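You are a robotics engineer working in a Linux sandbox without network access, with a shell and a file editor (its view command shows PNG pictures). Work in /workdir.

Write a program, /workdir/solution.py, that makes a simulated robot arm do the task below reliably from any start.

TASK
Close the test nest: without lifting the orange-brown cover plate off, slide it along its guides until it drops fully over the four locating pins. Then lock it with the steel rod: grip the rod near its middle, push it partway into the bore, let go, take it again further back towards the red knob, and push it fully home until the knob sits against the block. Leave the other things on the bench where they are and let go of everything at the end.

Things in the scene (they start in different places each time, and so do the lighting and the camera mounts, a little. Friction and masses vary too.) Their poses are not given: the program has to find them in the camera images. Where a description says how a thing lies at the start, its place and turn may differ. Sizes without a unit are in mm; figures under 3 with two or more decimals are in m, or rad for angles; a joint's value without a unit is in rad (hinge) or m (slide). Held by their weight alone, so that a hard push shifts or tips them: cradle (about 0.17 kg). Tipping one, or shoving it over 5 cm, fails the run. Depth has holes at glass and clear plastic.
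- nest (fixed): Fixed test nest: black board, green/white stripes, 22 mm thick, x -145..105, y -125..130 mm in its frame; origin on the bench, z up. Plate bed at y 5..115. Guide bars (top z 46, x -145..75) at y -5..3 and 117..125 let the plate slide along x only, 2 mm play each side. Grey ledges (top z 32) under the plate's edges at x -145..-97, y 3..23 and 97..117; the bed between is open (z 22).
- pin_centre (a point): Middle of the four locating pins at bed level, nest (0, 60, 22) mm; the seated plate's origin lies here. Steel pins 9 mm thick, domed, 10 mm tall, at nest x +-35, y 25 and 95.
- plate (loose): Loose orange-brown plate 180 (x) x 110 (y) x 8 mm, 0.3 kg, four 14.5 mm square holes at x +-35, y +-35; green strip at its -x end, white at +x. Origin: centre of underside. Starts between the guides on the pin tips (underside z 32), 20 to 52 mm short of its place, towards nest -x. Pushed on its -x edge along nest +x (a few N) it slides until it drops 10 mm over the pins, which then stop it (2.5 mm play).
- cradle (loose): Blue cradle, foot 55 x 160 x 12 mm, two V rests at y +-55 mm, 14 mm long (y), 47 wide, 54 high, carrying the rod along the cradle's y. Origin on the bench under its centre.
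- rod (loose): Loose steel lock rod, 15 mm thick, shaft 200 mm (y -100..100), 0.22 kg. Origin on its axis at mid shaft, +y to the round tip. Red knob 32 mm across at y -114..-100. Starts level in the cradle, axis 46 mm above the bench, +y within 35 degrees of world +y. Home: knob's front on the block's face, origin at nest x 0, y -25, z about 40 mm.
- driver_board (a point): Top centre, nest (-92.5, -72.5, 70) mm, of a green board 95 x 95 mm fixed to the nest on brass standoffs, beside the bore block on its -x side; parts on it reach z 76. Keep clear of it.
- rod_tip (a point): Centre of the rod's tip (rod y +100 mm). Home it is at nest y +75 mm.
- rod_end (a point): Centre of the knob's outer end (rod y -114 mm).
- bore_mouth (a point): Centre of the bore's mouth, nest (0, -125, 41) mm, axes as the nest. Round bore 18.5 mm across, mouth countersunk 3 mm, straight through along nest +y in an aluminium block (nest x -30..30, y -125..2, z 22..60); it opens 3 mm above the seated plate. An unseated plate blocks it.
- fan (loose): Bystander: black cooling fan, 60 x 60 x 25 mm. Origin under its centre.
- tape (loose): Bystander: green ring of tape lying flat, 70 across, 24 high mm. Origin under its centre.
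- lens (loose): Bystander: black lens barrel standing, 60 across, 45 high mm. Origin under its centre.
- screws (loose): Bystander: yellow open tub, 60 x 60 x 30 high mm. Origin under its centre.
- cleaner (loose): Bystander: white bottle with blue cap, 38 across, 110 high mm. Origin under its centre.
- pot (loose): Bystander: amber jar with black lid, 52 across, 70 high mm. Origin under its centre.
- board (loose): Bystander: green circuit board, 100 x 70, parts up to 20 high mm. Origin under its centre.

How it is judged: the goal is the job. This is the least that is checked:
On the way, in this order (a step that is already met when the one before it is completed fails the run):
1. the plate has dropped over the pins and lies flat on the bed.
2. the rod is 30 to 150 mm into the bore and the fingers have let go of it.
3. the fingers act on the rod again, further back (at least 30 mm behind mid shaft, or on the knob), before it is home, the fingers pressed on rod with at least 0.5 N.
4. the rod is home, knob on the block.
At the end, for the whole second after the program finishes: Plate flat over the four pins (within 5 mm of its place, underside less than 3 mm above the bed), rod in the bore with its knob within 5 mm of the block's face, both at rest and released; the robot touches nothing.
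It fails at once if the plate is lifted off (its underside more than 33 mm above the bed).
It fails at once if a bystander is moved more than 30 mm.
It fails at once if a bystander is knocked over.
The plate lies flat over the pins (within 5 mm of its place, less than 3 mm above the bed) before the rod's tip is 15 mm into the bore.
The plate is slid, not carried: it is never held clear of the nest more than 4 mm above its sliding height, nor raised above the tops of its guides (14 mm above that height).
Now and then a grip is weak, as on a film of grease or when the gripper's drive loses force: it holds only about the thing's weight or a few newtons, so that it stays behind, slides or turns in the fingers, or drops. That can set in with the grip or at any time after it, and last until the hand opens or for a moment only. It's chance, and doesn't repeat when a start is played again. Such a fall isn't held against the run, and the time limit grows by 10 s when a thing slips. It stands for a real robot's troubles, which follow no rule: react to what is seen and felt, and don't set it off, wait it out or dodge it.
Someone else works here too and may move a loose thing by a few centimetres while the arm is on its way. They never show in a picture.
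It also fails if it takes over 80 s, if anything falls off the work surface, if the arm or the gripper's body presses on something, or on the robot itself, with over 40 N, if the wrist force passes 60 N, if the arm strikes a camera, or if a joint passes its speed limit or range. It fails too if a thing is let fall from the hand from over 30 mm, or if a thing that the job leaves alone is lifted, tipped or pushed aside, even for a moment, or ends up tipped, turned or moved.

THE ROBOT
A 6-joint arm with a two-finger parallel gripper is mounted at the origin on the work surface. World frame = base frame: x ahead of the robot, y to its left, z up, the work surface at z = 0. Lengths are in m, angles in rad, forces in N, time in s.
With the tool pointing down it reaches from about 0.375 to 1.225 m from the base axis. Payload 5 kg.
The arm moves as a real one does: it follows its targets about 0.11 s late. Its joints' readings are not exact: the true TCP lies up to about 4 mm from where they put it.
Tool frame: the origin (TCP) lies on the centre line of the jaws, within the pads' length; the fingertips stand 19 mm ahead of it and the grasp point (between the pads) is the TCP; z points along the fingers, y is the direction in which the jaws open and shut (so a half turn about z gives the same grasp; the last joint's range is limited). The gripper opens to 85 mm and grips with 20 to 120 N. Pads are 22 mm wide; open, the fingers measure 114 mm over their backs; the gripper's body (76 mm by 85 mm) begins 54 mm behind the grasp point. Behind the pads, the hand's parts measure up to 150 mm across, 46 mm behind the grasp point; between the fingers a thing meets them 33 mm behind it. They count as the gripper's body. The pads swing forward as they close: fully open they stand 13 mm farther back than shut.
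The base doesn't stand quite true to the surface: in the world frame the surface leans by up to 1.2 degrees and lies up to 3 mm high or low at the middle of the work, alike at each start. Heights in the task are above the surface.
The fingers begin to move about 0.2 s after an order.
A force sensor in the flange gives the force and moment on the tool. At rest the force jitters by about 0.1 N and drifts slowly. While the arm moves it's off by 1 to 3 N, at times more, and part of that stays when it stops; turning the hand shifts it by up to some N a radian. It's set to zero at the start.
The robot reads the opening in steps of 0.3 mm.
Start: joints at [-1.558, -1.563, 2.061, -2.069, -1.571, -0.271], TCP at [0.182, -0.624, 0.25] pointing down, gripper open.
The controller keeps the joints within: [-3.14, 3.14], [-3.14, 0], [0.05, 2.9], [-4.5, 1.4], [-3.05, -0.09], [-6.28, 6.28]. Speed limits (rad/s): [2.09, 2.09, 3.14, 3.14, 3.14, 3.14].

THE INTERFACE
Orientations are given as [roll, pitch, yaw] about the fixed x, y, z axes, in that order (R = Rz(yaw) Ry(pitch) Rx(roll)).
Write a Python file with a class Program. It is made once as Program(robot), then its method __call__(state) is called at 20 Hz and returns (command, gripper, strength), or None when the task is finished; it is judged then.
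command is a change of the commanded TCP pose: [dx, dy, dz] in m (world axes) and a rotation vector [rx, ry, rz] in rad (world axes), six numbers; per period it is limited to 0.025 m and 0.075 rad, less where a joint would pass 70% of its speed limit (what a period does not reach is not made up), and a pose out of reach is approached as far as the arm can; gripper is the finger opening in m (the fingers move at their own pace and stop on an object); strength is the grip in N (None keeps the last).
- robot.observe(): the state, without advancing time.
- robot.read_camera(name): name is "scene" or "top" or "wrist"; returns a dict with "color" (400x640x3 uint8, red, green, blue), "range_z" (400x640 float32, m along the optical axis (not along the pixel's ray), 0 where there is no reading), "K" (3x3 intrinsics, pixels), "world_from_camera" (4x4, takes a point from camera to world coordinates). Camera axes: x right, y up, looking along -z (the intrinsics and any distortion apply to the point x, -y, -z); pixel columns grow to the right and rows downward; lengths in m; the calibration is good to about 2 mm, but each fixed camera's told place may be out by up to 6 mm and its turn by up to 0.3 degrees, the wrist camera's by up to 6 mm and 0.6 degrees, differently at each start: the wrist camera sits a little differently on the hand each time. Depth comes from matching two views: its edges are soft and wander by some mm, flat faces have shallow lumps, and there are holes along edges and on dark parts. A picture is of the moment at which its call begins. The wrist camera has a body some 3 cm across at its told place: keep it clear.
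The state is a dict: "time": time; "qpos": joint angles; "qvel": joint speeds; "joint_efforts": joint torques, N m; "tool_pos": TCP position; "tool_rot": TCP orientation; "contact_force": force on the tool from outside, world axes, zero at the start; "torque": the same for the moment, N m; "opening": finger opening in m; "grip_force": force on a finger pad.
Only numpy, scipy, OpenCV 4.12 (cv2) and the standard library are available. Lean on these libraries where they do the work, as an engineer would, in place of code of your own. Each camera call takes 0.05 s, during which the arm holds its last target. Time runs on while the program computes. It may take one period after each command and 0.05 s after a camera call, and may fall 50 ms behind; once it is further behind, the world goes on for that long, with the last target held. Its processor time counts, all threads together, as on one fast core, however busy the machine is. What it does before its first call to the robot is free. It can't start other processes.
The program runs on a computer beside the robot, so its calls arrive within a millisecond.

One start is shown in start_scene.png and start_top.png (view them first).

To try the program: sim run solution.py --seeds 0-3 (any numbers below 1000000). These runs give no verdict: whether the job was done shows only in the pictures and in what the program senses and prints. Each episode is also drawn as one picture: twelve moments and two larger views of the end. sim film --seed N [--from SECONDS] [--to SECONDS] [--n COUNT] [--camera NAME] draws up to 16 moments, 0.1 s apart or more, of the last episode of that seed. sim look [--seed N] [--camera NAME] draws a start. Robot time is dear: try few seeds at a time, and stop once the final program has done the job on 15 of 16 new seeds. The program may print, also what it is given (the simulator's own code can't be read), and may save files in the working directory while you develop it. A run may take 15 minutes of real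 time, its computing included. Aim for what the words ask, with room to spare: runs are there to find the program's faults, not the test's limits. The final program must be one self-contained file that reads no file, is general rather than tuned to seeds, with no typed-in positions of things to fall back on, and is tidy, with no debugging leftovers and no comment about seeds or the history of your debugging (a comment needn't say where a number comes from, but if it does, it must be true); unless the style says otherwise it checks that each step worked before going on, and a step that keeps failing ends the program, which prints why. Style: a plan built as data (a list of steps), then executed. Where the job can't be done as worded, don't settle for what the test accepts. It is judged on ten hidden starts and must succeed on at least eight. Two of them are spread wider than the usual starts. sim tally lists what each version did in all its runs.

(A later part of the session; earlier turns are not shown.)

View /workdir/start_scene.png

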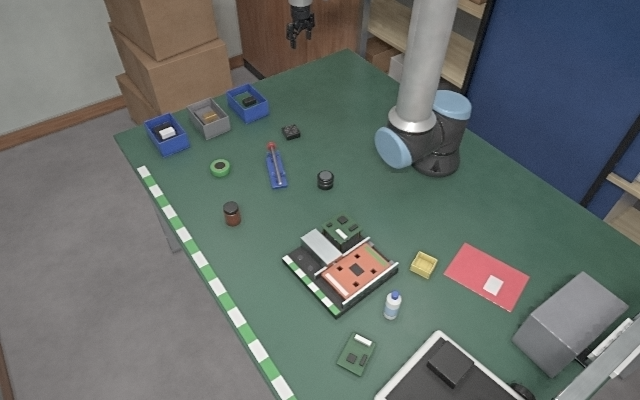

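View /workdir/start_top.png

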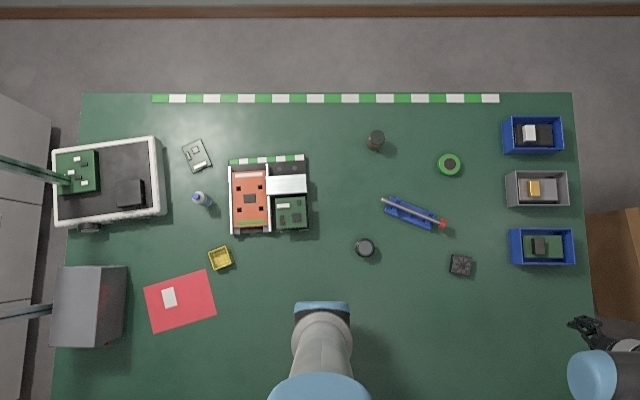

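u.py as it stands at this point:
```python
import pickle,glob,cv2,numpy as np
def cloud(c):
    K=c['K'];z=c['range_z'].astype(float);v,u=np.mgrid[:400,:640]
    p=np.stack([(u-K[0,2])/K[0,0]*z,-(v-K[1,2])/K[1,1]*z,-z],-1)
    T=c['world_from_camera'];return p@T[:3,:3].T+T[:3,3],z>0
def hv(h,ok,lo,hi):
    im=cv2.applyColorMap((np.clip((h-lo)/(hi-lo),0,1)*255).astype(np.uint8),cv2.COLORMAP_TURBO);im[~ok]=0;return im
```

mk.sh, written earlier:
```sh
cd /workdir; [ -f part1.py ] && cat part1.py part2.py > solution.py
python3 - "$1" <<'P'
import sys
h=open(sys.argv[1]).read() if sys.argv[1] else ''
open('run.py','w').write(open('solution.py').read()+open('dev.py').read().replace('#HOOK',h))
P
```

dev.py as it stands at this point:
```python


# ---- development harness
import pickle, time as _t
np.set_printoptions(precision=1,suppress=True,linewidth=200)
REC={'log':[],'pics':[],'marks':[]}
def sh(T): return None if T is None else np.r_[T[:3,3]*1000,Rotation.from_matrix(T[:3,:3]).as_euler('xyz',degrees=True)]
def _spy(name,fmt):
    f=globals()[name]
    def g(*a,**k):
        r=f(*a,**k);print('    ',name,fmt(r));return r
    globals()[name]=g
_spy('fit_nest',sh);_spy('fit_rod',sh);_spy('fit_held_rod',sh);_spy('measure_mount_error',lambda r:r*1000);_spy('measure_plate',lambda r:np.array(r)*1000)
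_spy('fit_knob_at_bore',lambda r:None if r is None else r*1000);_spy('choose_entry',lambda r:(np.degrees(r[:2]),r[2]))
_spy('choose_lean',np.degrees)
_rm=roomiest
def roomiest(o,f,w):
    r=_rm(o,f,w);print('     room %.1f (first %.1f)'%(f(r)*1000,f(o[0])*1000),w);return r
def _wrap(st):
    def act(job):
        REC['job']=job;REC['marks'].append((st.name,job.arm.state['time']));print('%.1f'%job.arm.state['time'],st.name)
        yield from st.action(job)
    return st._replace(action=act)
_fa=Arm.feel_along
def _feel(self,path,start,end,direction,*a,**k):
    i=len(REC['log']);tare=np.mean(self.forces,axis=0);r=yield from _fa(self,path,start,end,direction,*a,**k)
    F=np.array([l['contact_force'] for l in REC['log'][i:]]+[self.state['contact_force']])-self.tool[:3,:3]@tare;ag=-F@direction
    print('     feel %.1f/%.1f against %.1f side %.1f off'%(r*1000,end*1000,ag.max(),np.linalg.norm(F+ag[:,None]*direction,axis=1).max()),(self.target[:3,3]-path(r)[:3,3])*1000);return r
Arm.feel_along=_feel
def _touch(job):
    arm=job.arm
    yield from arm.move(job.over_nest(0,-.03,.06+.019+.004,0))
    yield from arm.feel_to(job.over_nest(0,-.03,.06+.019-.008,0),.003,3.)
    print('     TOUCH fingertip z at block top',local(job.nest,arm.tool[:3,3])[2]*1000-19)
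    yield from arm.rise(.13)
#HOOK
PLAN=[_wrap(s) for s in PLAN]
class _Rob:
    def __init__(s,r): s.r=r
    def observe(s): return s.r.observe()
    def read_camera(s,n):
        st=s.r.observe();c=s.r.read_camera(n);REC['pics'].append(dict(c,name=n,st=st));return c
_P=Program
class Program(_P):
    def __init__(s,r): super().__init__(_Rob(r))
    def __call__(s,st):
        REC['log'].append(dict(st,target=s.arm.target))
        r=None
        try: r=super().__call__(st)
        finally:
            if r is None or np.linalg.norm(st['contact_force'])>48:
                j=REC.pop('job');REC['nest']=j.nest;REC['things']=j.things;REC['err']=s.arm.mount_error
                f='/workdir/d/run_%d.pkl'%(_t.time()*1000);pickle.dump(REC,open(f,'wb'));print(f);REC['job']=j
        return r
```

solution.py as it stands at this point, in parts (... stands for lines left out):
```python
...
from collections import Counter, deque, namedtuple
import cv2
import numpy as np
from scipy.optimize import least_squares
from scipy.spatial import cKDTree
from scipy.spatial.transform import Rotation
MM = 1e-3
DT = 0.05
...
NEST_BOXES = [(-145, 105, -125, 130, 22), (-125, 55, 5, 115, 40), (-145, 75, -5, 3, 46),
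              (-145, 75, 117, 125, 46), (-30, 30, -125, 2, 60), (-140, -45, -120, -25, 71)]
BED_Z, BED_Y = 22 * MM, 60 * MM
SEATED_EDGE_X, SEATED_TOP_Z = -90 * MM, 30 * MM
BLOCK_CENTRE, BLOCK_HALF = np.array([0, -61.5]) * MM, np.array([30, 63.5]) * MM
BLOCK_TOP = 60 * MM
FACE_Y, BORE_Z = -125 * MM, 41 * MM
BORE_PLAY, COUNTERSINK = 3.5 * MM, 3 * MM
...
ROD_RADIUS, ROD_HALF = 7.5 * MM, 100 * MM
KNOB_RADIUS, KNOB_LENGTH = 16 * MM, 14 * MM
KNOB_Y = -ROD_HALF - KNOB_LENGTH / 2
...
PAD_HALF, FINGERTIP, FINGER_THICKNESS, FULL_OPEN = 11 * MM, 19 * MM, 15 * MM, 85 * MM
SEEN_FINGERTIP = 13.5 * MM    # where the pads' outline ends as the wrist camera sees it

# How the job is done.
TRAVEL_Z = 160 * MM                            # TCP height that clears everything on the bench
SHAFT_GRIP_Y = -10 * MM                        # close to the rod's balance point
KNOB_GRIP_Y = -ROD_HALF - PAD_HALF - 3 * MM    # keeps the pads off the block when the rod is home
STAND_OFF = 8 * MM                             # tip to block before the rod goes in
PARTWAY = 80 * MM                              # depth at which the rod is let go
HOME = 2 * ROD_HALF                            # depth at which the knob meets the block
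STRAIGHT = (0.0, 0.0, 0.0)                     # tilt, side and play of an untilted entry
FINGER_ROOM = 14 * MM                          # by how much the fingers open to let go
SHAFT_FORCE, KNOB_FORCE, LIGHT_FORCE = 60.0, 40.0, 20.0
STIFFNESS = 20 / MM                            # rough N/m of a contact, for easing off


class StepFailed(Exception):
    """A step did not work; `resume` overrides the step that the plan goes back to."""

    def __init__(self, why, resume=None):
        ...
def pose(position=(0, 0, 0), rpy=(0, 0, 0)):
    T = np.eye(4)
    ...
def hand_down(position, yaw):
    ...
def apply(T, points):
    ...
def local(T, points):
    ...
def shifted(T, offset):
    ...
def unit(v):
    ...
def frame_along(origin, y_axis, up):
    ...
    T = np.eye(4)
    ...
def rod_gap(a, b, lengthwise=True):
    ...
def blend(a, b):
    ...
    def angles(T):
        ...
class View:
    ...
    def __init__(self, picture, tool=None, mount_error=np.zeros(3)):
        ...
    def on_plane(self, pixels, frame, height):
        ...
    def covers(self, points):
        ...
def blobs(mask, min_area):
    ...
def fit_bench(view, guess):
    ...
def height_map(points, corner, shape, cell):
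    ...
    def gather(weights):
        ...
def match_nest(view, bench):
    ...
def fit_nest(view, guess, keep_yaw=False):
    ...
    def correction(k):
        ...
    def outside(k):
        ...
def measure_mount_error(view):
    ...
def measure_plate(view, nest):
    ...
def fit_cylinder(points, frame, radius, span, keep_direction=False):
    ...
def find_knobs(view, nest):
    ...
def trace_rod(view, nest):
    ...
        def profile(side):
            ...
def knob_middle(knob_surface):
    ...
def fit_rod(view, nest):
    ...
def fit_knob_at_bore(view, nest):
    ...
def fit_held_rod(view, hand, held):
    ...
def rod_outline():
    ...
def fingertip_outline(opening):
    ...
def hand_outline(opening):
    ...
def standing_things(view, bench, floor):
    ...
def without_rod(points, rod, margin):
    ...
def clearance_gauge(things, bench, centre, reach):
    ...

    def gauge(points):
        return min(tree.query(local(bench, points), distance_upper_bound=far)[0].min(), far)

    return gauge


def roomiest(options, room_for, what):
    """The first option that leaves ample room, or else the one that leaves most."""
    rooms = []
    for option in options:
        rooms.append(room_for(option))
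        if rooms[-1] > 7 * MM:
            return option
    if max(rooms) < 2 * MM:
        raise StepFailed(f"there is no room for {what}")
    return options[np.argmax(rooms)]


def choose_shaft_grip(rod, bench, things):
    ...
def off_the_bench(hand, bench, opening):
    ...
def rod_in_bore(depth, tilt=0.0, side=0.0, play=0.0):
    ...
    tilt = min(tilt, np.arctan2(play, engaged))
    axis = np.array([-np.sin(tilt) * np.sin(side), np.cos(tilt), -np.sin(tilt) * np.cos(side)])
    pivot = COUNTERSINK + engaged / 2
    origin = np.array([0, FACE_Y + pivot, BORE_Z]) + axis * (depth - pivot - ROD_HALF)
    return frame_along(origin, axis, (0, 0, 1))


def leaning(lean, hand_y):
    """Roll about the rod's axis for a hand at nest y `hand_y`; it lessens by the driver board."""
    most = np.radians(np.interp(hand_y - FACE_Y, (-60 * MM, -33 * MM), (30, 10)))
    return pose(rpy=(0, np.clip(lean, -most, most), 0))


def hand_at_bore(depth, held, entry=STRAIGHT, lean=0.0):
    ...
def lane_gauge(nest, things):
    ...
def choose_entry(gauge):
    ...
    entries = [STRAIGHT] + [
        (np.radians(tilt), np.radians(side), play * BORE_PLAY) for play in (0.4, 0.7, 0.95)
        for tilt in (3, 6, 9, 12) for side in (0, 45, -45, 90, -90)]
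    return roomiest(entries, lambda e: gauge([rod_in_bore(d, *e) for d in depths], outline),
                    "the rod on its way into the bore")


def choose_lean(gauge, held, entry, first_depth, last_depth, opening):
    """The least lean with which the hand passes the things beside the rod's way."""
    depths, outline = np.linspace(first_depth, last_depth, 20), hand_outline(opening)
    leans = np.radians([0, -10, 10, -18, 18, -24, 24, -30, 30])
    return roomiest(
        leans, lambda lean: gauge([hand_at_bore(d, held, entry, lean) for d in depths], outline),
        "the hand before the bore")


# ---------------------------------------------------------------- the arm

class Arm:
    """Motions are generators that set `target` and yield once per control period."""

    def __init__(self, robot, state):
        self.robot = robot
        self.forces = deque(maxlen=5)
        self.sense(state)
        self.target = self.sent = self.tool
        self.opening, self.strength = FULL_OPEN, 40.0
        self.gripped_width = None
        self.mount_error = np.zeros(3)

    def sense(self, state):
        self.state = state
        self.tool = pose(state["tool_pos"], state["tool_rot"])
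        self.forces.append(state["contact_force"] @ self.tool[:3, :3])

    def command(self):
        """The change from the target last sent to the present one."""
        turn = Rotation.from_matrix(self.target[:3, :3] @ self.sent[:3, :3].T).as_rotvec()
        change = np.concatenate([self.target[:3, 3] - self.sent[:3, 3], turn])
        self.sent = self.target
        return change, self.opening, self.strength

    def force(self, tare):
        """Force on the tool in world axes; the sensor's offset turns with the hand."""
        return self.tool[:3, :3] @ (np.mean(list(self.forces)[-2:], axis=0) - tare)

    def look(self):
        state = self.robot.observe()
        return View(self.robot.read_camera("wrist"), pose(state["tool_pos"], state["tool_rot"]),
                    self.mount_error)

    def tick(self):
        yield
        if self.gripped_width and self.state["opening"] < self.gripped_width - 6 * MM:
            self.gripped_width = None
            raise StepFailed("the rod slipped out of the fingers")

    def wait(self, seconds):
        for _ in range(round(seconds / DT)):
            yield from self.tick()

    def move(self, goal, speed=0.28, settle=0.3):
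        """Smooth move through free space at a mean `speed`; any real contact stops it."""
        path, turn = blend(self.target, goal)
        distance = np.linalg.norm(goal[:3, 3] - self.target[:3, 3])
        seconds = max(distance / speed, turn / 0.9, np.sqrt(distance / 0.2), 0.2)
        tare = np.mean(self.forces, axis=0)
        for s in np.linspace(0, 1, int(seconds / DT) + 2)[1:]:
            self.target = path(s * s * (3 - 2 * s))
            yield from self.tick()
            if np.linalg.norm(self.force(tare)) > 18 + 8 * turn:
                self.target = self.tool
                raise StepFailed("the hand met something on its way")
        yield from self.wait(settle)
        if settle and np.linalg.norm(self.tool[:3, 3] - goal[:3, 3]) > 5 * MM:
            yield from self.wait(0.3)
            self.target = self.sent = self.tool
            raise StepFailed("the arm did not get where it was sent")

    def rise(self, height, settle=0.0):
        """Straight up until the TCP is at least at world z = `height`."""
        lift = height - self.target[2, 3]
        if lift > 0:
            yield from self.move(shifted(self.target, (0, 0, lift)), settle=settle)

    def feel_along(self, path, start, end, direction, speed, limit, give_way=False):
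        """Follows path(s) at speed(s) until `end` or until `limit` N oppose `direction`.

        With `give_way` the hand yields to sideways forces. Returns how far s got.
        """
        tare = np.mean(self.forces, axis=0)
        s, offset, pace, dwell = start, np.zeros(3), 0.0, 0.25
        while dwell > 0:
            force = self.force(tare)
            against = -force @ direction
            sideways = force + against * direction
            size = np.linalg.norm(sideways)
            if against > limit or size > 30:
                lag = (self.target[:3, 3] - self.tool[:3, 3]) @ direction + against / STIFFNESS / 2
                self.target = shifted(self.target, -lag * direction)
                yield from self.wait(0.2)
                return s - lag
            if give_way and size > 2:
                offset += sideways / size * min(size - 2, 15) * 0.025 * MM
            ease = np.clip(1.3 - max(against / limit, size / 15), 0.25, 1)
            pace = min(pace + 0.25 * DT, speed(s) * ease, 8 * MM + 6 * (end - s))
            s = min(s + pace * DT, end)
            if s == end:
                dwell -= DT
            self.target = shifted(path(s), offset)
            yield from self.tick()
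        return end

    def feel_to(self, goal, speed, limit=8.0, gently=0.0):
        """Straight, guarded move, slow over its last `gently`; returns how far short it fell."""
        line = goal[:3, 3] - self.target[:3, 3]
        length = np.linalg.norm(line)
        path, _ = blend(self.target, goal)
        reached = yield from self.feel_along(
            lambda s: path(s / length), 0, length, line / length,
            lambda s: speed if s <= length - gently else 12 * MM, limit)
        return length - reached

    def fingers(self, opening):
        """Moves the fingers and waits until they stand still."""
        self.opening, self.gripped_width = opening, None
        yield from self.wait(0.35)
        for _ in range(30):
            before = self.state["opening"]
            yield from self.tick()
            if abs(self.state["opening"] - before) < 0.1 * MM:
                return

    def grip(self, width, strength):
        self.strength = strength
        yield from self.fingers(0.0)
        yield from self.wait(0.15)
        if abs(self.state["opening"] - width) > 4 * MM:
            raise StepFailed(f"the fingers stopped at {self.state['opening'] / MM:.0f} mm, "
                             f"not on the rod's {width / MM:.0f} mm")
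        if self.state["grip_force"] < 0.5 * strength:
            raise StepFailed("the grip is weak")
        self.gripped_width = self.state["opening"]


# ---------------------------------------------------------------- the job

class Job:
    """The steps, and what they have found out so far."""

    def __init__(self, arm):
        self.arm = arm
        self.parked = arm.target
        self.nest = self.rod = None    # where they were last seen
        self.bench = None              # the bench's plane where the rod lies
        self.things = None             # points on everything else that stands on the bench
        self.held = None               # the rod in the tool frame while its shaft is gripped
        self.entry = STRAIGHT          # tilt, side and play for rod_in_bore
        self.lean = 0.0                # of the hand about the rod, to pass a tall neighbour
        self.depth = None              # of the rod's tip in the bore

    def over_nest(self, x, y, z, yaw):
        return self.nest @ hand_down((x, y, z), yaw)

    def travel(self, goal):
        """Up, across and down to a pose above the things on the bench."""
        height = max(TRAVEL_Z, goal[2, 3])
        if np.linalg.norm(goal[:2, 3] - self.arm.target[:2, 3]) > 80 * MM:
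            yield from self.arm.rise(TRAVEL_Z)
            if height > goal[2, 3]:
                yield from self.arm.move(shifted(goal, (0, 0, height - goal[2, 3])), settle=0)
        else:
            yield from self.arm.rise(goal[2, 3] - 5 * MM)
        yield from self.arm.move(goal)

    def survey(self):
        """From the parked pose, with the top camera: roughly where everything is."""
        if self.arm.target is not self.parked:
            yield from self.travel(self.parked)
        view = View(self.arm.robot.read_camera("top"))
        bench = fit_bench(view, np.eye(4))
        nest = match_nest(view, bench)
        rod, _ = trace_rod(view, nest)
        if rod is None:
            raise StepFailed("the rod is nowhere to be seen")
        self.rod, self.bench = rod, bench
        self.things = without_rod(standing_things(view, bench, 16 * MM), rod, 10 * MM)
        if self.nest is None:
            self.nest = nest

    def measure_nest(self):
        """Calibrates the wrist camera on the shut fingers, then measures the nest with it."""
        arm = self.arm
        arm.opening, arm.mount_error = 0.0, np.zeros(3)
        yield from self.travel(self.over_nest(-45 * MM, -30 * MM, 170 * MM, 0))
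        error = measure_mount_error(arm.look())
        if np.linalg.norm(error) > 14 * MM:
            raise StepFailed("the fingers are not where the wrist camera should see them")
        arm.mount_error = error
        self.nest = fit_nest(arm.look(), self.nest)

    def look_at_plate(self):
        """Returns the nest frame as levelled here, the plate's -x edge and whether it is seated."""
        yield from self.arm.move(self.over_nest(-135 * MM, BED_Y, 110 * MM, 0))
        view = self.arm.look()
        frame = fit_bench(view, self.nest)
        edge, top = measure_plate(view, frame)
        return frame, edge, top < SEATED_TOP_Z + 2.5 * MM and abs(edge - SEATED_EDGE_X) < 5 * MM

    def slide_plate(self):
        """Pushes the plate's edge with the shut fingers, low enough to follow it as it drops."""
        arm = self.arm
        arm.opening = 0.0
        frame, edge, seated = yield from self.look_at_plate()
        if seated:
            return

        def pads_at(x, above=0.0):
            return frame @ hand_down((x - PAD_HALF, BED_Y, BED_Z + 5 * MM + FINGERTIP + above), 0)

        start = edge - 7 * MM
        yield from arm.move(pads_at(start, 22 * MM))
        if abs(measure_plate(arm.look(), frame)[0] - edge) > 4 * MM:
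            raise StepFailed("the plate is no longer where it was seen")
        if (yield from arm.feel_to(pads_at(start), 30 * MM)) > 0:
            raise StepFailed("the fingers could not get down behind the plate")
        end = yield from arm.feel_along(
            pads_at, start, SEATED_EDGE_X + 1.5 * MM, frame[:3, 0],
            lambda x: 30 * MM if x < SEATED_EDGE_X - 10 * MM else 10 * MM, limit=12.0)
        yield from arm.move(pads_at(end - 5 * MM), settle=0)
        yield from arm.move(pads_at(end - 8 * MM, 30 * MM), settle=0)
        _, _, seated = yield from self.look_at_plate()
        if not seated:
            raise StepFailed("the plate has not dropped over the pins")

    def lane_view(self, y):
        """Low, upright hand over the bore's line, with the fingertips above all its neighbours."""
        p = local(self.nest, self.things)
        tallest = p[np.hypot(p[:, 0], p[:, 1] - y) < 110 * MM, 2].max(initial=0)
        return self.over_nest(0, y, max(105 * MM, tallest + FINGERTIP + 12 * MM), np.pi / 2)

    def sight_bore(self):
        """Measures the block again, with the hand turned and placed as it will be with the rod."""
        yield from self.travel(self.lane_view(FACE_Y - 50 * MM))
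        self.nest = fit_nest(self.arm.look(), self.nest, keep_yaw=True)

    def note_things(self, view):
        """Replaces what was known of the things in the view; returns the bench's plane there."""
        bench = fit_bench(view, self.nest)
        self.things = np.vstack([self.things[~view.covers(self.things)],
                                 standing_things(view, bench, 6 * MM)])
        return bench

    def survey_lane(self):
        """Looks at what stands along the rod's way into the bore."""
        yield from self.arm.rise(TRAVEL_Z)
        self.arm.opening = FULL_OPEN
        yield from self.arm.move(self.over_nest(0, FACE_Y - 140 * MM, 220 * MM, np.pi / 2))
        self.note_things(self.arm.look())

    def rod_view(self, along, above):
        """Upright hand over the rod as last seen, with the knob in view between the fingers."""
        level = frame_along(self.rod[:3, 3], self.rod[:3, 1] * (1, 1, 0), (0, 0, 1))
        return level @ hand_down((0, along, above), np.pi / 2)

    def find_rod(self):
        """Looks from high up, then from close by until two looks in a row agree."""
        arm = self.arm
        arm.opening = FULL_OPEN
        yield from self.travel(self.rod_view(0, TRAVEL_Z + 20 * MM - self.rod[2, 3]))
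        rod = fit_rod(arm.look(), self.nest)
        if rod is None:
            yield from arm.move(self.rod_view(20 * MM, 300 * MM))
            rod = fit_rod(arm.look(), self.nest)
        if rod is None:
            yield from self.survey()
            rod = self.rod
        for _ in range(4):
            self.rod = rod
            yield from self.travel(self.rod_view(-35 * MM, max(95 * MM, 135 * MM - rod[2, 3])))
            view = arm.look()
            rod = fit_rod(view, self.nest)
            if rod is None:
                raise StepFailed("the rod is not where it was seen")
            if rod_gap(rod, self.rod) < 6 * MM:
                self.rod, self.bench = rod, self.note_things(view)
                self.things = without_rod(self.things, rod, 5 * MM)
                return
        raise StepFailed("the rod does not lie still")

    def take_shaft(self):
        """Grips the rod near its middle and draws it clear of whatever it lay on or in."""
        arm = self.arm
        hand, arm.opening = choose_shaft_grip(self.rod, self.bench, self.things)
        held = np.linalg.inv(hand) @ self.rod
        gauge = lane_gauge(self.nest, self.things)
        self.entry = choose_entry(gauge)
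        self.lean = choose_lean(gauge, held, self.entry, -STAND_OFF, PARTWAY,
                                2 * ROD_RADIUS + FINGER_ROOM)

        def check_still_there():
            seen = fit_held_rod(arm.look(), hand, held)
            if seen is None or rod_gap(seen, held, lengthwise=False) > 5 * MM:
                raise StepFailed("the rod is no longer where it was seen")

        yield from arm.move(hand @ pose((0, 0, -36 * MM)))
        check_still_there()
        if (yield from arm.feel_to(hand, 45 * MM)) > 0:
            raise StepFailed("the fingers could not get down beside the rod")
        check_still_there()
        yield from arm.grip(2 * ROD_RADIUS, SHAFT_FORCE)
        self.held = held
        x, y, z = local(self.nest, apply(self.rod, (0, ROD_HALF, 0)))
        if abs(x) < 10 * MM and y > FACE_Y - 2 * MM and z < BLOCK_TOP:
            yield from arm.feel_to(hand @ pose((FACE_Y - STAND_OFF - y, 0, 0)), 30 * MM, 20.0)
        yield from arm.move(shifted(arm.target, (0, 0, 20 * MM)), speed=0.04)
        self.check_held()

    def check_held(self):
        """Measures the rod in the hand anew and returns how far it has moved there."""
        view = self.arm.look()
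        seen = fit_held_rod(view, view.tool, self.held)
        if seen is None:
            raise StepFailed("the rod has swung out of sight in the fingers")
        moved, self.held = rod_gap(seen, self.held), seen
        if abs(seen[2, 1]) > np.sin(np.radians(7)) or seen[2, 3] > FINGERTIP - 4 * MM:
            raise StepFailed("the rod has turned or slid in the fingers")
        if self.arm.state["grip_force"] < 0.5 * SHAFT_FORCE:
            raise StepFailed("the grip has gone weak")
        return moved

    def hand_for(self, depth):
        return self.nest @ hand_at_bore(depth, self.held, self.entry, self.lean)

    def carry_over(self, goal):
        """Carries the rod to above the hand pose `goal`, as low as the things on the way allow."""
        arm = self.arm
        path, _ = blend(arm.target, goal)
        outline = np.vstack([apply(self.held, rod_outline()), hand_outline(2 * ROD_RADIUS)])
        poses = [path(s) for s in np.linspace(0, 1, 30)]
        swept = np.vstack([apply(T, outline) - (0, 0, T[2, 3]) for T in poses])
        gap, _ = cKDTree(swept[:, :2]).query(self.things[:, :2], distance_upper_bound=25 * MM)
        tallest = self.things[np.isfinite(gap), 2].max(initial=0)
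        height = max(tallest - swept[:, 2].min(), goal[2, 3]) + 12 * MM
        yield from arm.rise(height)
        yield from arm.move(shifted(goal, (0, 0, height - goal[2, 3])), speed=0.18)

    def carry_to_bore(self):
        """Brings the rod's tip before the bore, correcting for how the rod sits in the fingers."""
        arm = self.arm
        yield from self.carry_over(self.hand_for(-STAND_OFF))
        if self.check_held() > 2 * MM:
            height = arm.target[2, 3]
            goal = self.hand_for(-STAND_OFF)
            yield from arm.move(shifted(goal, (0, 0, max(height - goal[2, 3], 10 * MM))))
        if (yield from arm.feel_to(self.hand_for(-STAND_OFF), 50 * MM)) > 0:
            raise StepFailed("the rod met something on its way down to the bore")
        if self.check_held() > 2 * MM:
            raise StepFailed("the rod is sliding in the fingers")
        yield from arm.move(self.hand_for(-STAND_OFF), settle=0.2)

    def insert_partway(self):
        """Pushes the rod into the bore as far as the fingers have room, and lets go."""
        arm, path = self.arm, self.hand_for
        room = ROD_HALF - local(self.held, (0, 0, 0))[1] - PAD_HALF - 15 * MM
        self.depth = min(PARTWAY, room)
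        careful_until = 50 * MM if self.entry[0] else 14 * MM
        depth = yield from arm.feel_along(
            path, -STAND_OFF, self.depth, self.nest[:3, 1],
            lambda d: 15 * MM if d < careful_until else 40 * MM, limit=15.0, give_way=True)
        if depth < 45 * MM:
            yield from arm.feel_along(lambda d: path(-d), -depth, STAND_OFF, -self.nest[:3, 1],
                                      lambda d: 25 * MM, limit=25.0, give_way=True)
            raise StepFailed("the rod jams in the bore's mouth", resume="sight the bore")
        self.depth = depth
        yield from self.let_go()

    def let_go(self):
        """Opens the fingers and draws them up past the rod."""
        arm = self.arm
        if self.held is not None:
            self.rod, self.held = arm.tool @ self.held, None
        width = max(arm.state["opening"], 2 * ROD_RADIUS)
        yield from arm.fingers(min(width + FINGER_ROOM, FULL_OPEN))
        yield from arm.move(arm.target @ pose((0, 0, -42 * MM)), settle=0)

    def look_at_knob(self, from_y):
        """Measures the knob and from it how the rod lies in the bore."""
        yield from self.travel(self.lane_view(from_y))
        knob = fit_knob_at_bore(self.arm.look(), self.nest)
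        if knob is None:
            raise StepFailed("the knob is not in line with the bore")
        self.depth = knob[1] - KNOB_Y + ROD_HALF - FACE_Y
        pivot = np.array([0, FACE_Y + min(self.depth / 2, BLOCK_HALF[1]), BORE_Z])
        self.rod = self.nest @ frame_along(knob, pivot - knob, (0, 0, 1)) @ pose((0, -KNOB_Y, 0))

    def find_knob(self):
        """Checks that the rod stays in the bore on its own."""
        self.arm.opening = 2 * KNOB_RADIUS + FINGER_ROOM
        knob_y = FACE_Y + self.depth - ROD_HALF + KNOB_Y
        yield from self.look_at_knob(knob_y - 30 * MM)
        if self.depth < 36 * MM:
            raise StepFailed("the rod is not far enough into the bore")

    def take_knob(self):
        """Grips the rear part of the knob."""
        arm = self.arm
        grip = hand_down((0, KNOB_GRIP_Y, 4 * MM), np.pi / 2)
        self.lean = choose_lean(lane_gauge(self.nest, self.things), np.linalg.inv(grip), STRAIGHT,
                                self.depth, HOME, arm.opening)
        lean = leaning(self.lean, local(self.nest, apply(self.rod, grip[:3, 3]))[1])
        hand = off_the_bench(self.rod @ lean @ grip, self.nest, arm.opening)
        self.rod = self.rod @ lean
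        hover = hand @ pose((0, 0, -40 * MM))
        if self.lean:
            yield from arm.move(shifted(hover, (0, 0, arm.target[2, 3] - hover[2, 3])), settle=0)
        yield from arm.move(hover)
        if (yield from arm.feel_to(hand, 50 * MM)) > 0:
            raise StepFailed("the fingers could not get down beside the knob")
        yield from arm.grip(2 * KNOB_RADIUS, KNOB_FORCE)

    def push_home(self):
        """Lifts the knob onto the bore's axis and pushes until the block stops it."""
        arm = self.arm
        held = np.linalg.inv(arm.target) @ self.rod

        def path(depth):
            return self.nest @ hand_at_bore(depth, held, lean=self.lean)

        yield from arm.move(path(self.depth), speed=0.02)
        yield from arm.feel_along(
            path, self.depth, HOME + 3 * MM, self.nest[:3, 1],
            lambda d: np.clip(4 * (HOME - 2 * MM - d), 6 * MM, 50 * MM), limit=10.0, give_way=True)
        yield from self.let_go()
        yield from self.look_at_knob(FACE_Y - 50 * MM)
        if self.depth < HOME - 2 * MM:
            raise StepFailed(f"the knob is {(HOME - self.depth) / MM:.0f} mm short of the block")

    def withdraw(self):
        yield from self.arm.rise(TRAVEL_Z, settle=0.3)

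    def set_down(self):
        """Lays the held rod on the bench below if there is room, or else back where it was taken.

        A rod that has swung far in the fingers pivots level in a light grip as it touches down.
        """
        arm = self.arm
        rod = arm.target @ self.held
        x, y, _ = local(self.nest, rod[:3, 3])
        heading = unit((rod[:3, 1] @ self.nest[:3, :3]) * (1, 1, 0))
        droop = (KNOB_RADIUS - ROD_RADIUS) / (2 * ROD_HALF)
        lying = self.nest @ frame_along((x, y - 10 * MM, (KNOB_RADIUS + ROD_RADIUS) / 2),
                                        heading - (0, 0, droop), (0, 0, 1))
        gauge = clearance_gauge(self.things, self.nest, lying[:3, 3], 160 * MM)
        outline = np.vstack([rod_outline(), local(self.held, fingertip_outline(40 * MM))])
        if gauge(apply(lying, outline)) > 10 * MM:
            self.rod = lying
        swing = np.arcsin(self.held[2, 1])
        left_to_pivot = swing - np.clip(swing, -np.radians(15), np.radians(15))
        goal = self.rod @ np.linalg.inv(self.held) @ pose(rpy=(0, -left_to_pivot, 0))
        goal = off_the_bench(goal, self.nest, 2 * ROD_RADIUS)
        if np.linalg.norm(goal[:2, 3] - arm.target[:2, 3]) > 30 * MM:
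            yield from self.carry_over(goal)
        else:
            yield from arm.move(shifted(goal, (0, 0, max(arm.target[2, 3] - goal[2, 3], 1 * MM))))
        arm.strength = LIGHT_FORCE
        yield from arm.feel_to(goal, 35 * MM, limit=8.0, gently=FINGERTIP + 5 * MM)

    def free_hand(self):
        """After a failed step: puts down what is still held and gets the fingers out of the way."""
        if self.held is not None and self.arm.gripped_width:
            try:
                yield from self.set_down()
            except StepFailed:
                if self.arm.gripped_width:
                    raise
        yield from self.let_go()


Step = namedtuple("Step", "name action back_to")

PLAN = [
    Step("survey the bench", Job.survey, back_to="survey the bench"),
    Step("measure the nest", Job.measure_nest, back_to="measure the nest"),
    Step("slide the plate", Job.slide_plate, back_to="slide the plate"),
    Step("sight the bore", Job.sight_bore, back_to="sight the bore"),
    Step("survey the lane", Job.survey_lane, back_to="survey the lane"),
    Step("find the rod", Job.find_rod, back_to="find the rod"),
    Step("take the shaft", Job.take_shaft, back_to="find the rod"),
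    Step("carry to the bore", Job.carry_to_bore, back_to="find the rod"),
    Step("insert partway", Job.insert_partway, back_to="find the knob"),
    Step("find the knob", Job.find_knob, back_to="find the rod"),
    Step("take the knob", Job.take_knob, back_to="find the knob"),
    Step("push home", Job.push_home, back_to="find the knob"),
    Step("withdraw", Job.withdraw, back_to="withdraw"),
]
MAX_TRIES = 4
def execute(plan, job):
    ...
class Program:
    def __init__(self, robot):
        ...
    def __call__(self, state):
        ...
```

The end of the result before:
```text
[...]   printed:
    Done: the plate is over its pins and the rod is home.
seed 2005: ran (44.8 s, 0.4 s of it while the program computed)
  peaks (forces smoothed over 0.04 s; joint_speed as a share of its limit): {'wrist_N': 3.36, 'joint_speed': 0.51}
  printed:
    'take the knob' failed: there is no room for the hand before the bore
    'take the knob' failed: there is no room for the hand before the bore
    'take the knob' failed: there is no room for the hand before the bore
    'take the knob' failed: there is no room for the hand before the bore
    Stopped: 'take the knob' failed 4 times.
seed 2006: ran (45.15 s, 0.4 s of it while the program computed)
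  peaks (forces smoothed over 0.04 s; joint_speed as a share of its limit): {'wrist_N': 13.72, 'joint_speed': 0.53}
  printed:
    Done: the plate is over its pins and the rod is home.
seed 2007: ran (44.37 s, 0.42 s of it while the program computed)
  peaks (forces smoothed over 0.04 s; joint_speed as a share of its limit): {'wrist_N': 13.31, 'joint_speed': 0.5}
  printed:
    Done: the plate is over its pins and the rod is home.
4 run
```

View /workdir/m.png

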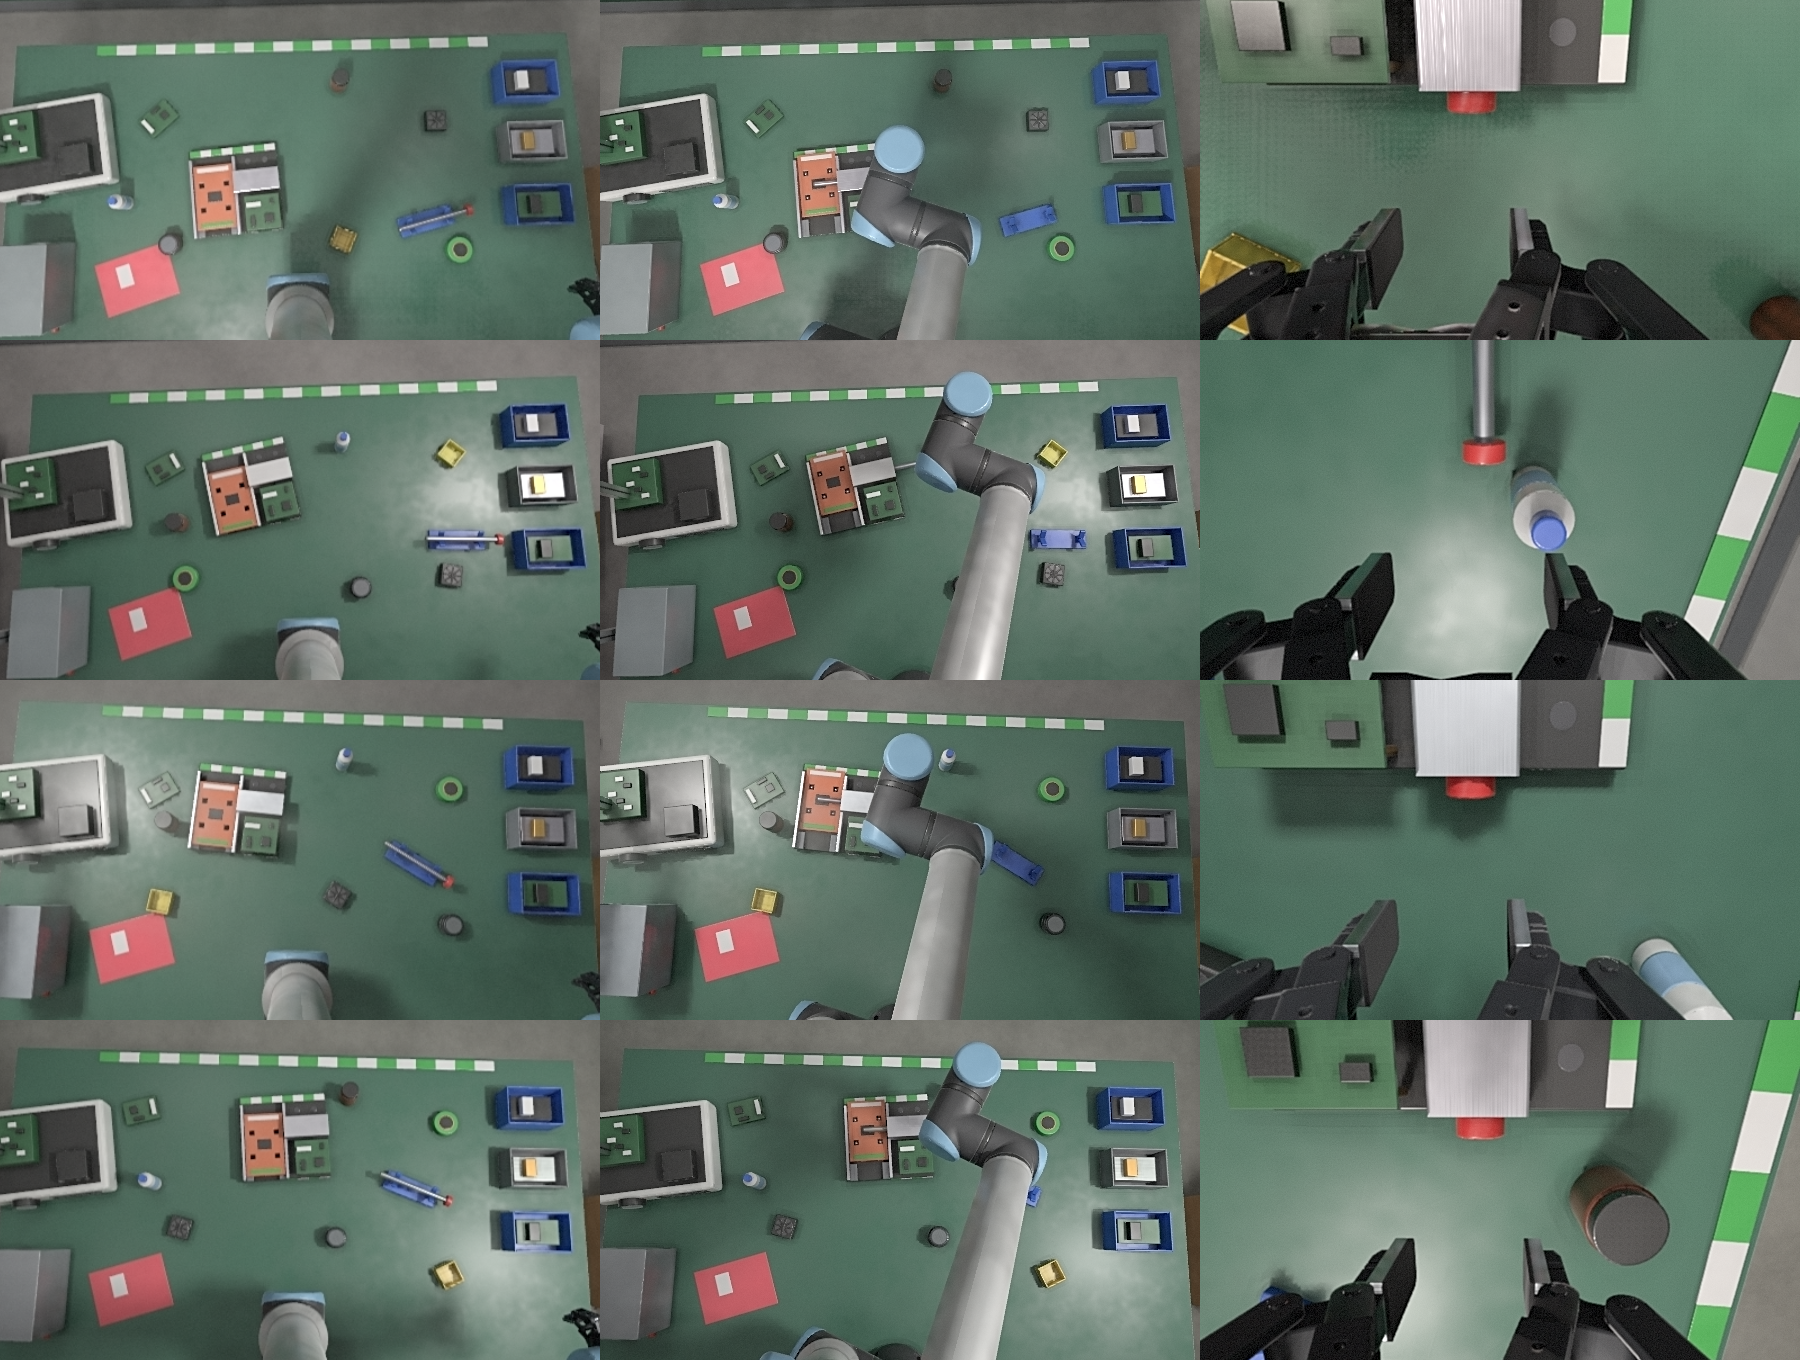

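```bash
cd /workdir; python3 - <<'E'
s=open('solution.py').read()
def rep(a,b,n=1):
    global s
    assert s.count(a)==n,(a,s.count(a));s=s.replace(a,b)
rep('''def roomiest(options, room_for, what):
    """The first option that leaves ample room, or else the one that leaves most."""''','''def roomiest(options, room_for, what, least=LEAST_ROOM):
    """The first option that leaves ample room, or else the one that leaves most."""''')
rep('rooms[-1] > 7 * MM','rooms[-1] > AMPLE_ROOM')
rep('max(rooms) < 2 * MM','max(rooms) < least')
rep('first_depth, last_depth, opening):','first_depth, last_depth, opening, least=LEAST_ROOM):')
rep('''        "the hand before the bore")''','''        "the hand before the bore", least)''')
rep('''SHAFT_FORCE, KNOB_FORCE, LIGHT''','''AMPLE_ROOM, LEAST_ROOM = 7 * MM, 2 * MM        # between the hand or rod and other things
SHAFT_FORCE, KNOB_FORCE, LIGHT''')
rep('''STAND_OFF = 8''','''REAR_GRIP_Y = -75 * MM                         # on the shaft, when the knob cannot be reached yet
STAND_OFF = 8''')
rep('''        room = ROD_HALF - local(self.held, (0, 0, 0))[1] - PAD_HALF - 15 * MM
        self.depth = min(PARTWAY, room)
''','''        self.depth = min(PARTWAY, deepest(local(self.held, (0, 0, 0))[1]))
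''')
rep('''def leaning(lean''','''def deepest(grip_y):
    """How far the rod can go in while its shaft is gripped at `grip_y`."""
    return ROD_HALF - grip_y - PAD_HALF - 15 * MM


def regrip_pose(grip_y):
    """The hand in the rod's frame, for a rod that is already in the bore."""
    return hand_down((0, grip_y, 4 * MM), np.pi / 2)


def leaning(lean''')
i=s.index('    def take_knob');j=s.index('        yield from self.look_at_knob(FACE_Y - 50')
s=s[:i]+'''    def lean_for(self, grip_y, radius, last_depth, least=LEAST_ROOM):
        return choose_lean(lane_gauge(self.nest, self.things), np.linalg.inv(regrip_pose(grip_y)),
                           STRAIGHT, self.depth, last_depth, 2 * radius + FINGER_ROOM, least)

    def regrip(self, grip_y, radius, last_depth):
        """Grips the rod where it stands out of the bore, leaning as the push will require."""
        arm, grip = self.arm, regrip_pose(grip_y)
        arm.opening = 2 * radius + FINGER_ROOM
        self.lean = self.lean_for(grip_y, radius, last_depth)
        self.rod = self.rod @ leaning(self.lean, local(self.nest, apply(self.rod, grip[:3, 3]))[1])
        hand = off_the_bench(self.rod @ grip, self.nest, arm.opening)
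        hover = hand @ pose((0, 0, -40 * MM))
        if self.lean or np.linalg.norm(hover[:2, 3] - arm.target[:2, 3]) > 40 * MM:
            yield from arm.move(shifted(hover, (0, 0, arm.target[2, 3] - hover[2, 3])), settle=0)
        yield from arm.move(hover)
        if (yield from arm.feel_to(hand, 50 * MM)) > 0:
            raise StepFailed("the fingers could not get down beside the rod")
        yield from arm.grip(2 * radius, REGRIP_FORCE)

    def push(self, last_depth):
        """Lifts the regripped rod onto the bore's axis, pushes it in and lets go."""
        arm = self.arm
        held = np.linalg.inv(arm.target) @ self.rod

        def path(depth):
            return self.nest @ hand_at_bore(depth, held, lean=self.lean)

        yield from arm.move(path(self.depth), speed=0.02)
        self.depth = yield from arm.feel_along(
            path, self.depth, last_depth, self.nest[:3, 1],
            lambda d: np.clip(4 * (HOME - 2 * MM - d), 6 * MM, 50 * MM), limit=10.0, give_way=True)
        yield from self.let_go()

    def free_knob(self):
        """If a neighbour crowds the knob, pushes the rod past it by the rear of its shaft."""
        last_depth = deepest(REAR_GRIP_Y)
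        if self.depth > last_depth - 10 * MM:
            return
        try:
            self.lean_for(KNOB_GRIP_Y, KNOB_RADIUS, HOME, least=AMPLE_ROOM)
        except StepFailed:
            yield from self.regrip(REAR_GRIP_Y, ROD_RADIUS, last_depth)
            yield from self.push(last_depth)
            yield from self.find_knob()

    def take_knob(self):
        yield from self.regrip(KNOB_GRIP_Y, KNOB_RADIUS, HOME)

    def push_home(self):
        """Pushes until the block stops the knob, and looks whether it sits there."""
        yield from self.push(HOME + 3 * MM)
'''+s[j:]
rep('SHAFT_FORCE, KNOB_FORCE, LIGHT','SHAFT_FORCE, REGRIP_FORCE, LIGHT')
rep('''    Step("take the knob",''','''    Step("free the knob", Job.free_knob, back_to="find the knob"),
    Step("take the knob",''')
open('solution.py','w').write(s)
s=open('dev.py').read().replace('def roomiest(o,f,w):\n    r=_rm(o,f,w)','def roomiest(o,f,w,*a):\n    r=_rm(o,f,w,*a)');open('dev.py','w').write(s)
E
awk 'length>100' solution.py; grep -c KNOB_FORCE solution.py; bash mk.sh ""; sim run run.py --seeds 2005 | tail -42; sim film --seed 2005 --from 25 --to 50 --n 16 --camera wrist
```

```text
0
    11.6 sight the bore
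         fit_nest [648.8 167.6   1.2   0.9  -0.1  11.3]
    14.6 survey the lane
    16.2 find the rod
         fit_rod [ 455.6 -428.9   41.     1.     0.1   -2.4]
         fit_rod [ 455.7 -428.9   41.4    1.     0.1   -2.3]
    18.9 take the shaft
         room 12.8 (first 12.8) the fingers beside the rod
         room 9.7 (first 6.2) the rod on its way into the bore
         choose_entry (array([  3., -45.]), 0.0014000000000000002)
         room 10.4 (first 10.4) the hand before the bore
         choose_lean 0.0
         fit_held_rod [  10.    -0.5    0.1 -180.     0.    90.2]
         feel 36.0/36.0 against 1.0 side 1.3 off [0. 0. 0.]
         fit_held_rod [  10.    -0.4    0.2 -179.9   -0.    90. ]
         fit_held_rod [  10.    -0.2    0.4 -179.8    0.    89.9]
    22.8 carry to the bore
         fit_held_rod [  10.    -0.3    0.4 -179.8   -0.    90.1]
         feel 97.2/97.2 against 1.7 side 1.2 off [0. 0. 0.]
         fit_held_rod [  10.    -0.3    0.3 -180.    -0.    90. ]
    29.1 insert partway
         feel 80.0/80.0 against 1.1 side 1.1 off [0. 0. 0.]
    35.1 find the knob
         fit_knob_at_bore [   0.8 -252.6   32.3]
    37.3 free the knob
         room 20.0 (first 20.0) the hand before the bore
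         choose_lean 0.0
         feel 40.0/40.0 against 1.6 side 1.0 off [0. 0. 0.]
         feel 149.0/149.0 against 0.9 side 2.1 off [0. 0. 0.]
         fit_knob_at_bore [  -0.2 -182.8   38.9]
    45.5 take the knob
         room 20.0 (first 20.0) the hand before the bore
         choose_lean 0.0
         feel 40.0/40.0 against 0.7 side 1.2 off [0. 0. 0.]
    48.3 push home
         feel 200.3/203.0 against 12.6 side 3.5 off [ 0.  0. -0.]
         fit_knob_at_bore [  -0.1 -132.3   38.8]
    53.4 withdraw
    Done: the plate is over its pins and the rod is home.
    /workdir/d/run_1799219008482.pkl
seed 2005 drawn, picture: /workdir/pics/film_36_2005.png
1 run
picture: /workdir/pics/part_4_2005.png
```

View /workdir/pics/part_4_2005.png

```bash
cd /workdir; cat > t5.py <<'E'
from u import *
import solution as S
R=pickle.load(open('d/run_1799219008482.pkl','rb'));t=S.local(R['nest'],R['things']);b=t[(t[:,2]>.1)&(abs(t[:,0]-.05)<.05)&(abs(t[:,1]+.28)<.06)];print('cap',b.mean(0))
for c in R['pics']:
    if c['name']=='wrist' and c['st']['time']>14:
        v=S.View(c,S.pose(c['st']['tool_pos'],c['st']['tool_rot']),R['err']);p=S.local(R['nest'],v.points[v.scene]);col=v.color[v.scene].astype(float)
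        m=(abs(p[:,2]-.11)<.003)&(col[:,2]>1.2*col[:,1])&(abs(p[:,0]-.05)<.05)&(abs(p[:,1]+.28)<.06)
        if m.sum()>100:print(round(c['st']['time'],1),m.sum(),(p[m].mean(0)*1000).round(1))
from scipy.spatial import cKDTree
g=S.clearance_gauge(R['things'][t[:,1]<-.14],R['nest'],S.apply(R['nest'],(0,-.25,0)),.17)
print(min((round(g(S.apply(S.pose(l['tool_pos'],l['tool_rot']),S.hand_outline(l['opening'])))*1000,1),l['time']) for l in R['log'] if l['time']>23))
E
python3 t5.py
```

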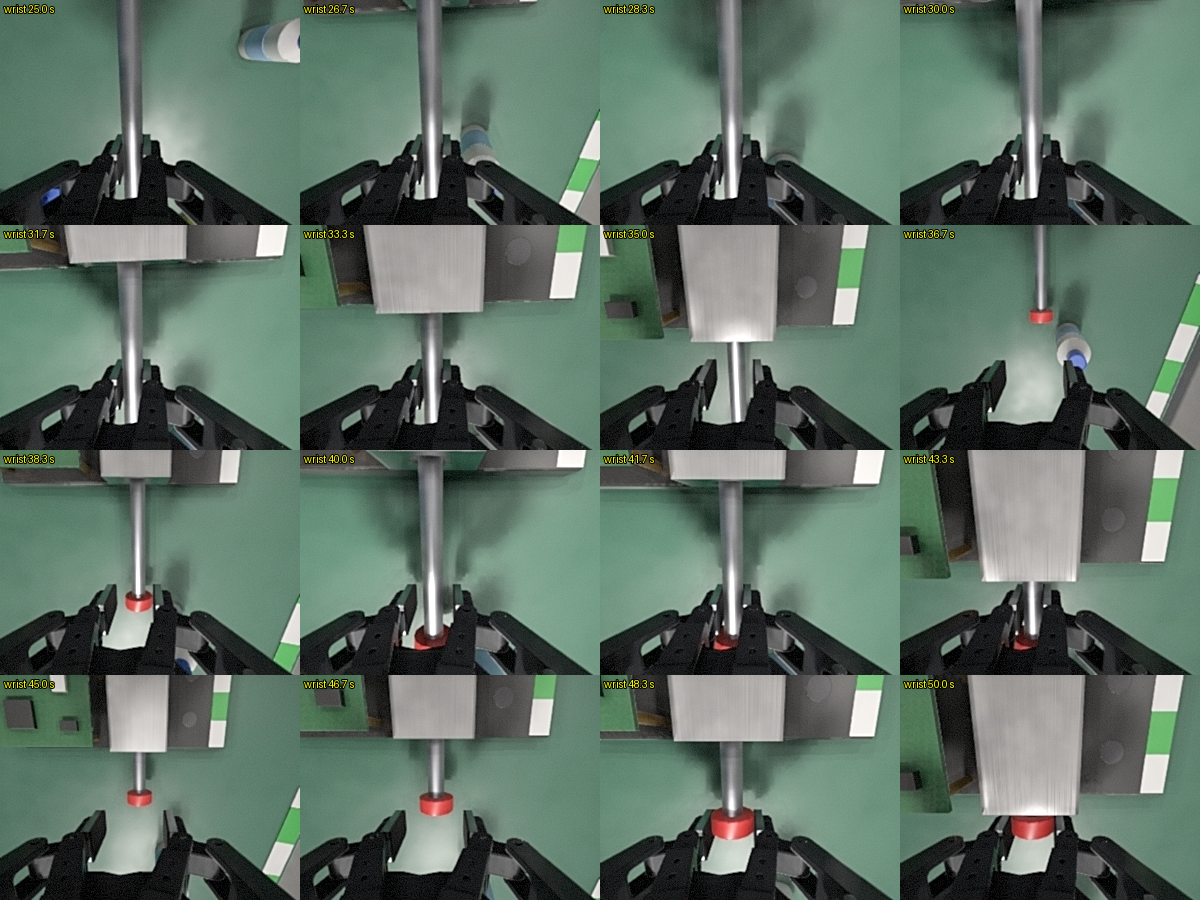

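```text
cap [ 0.03847977 -0.28631418  0.11036003]
16.2 513 [  38.9 -286.9  110.4]
37.3 359 [  42.9 -283.7  110.4]
(np.float64(9.5), 28.85)
```

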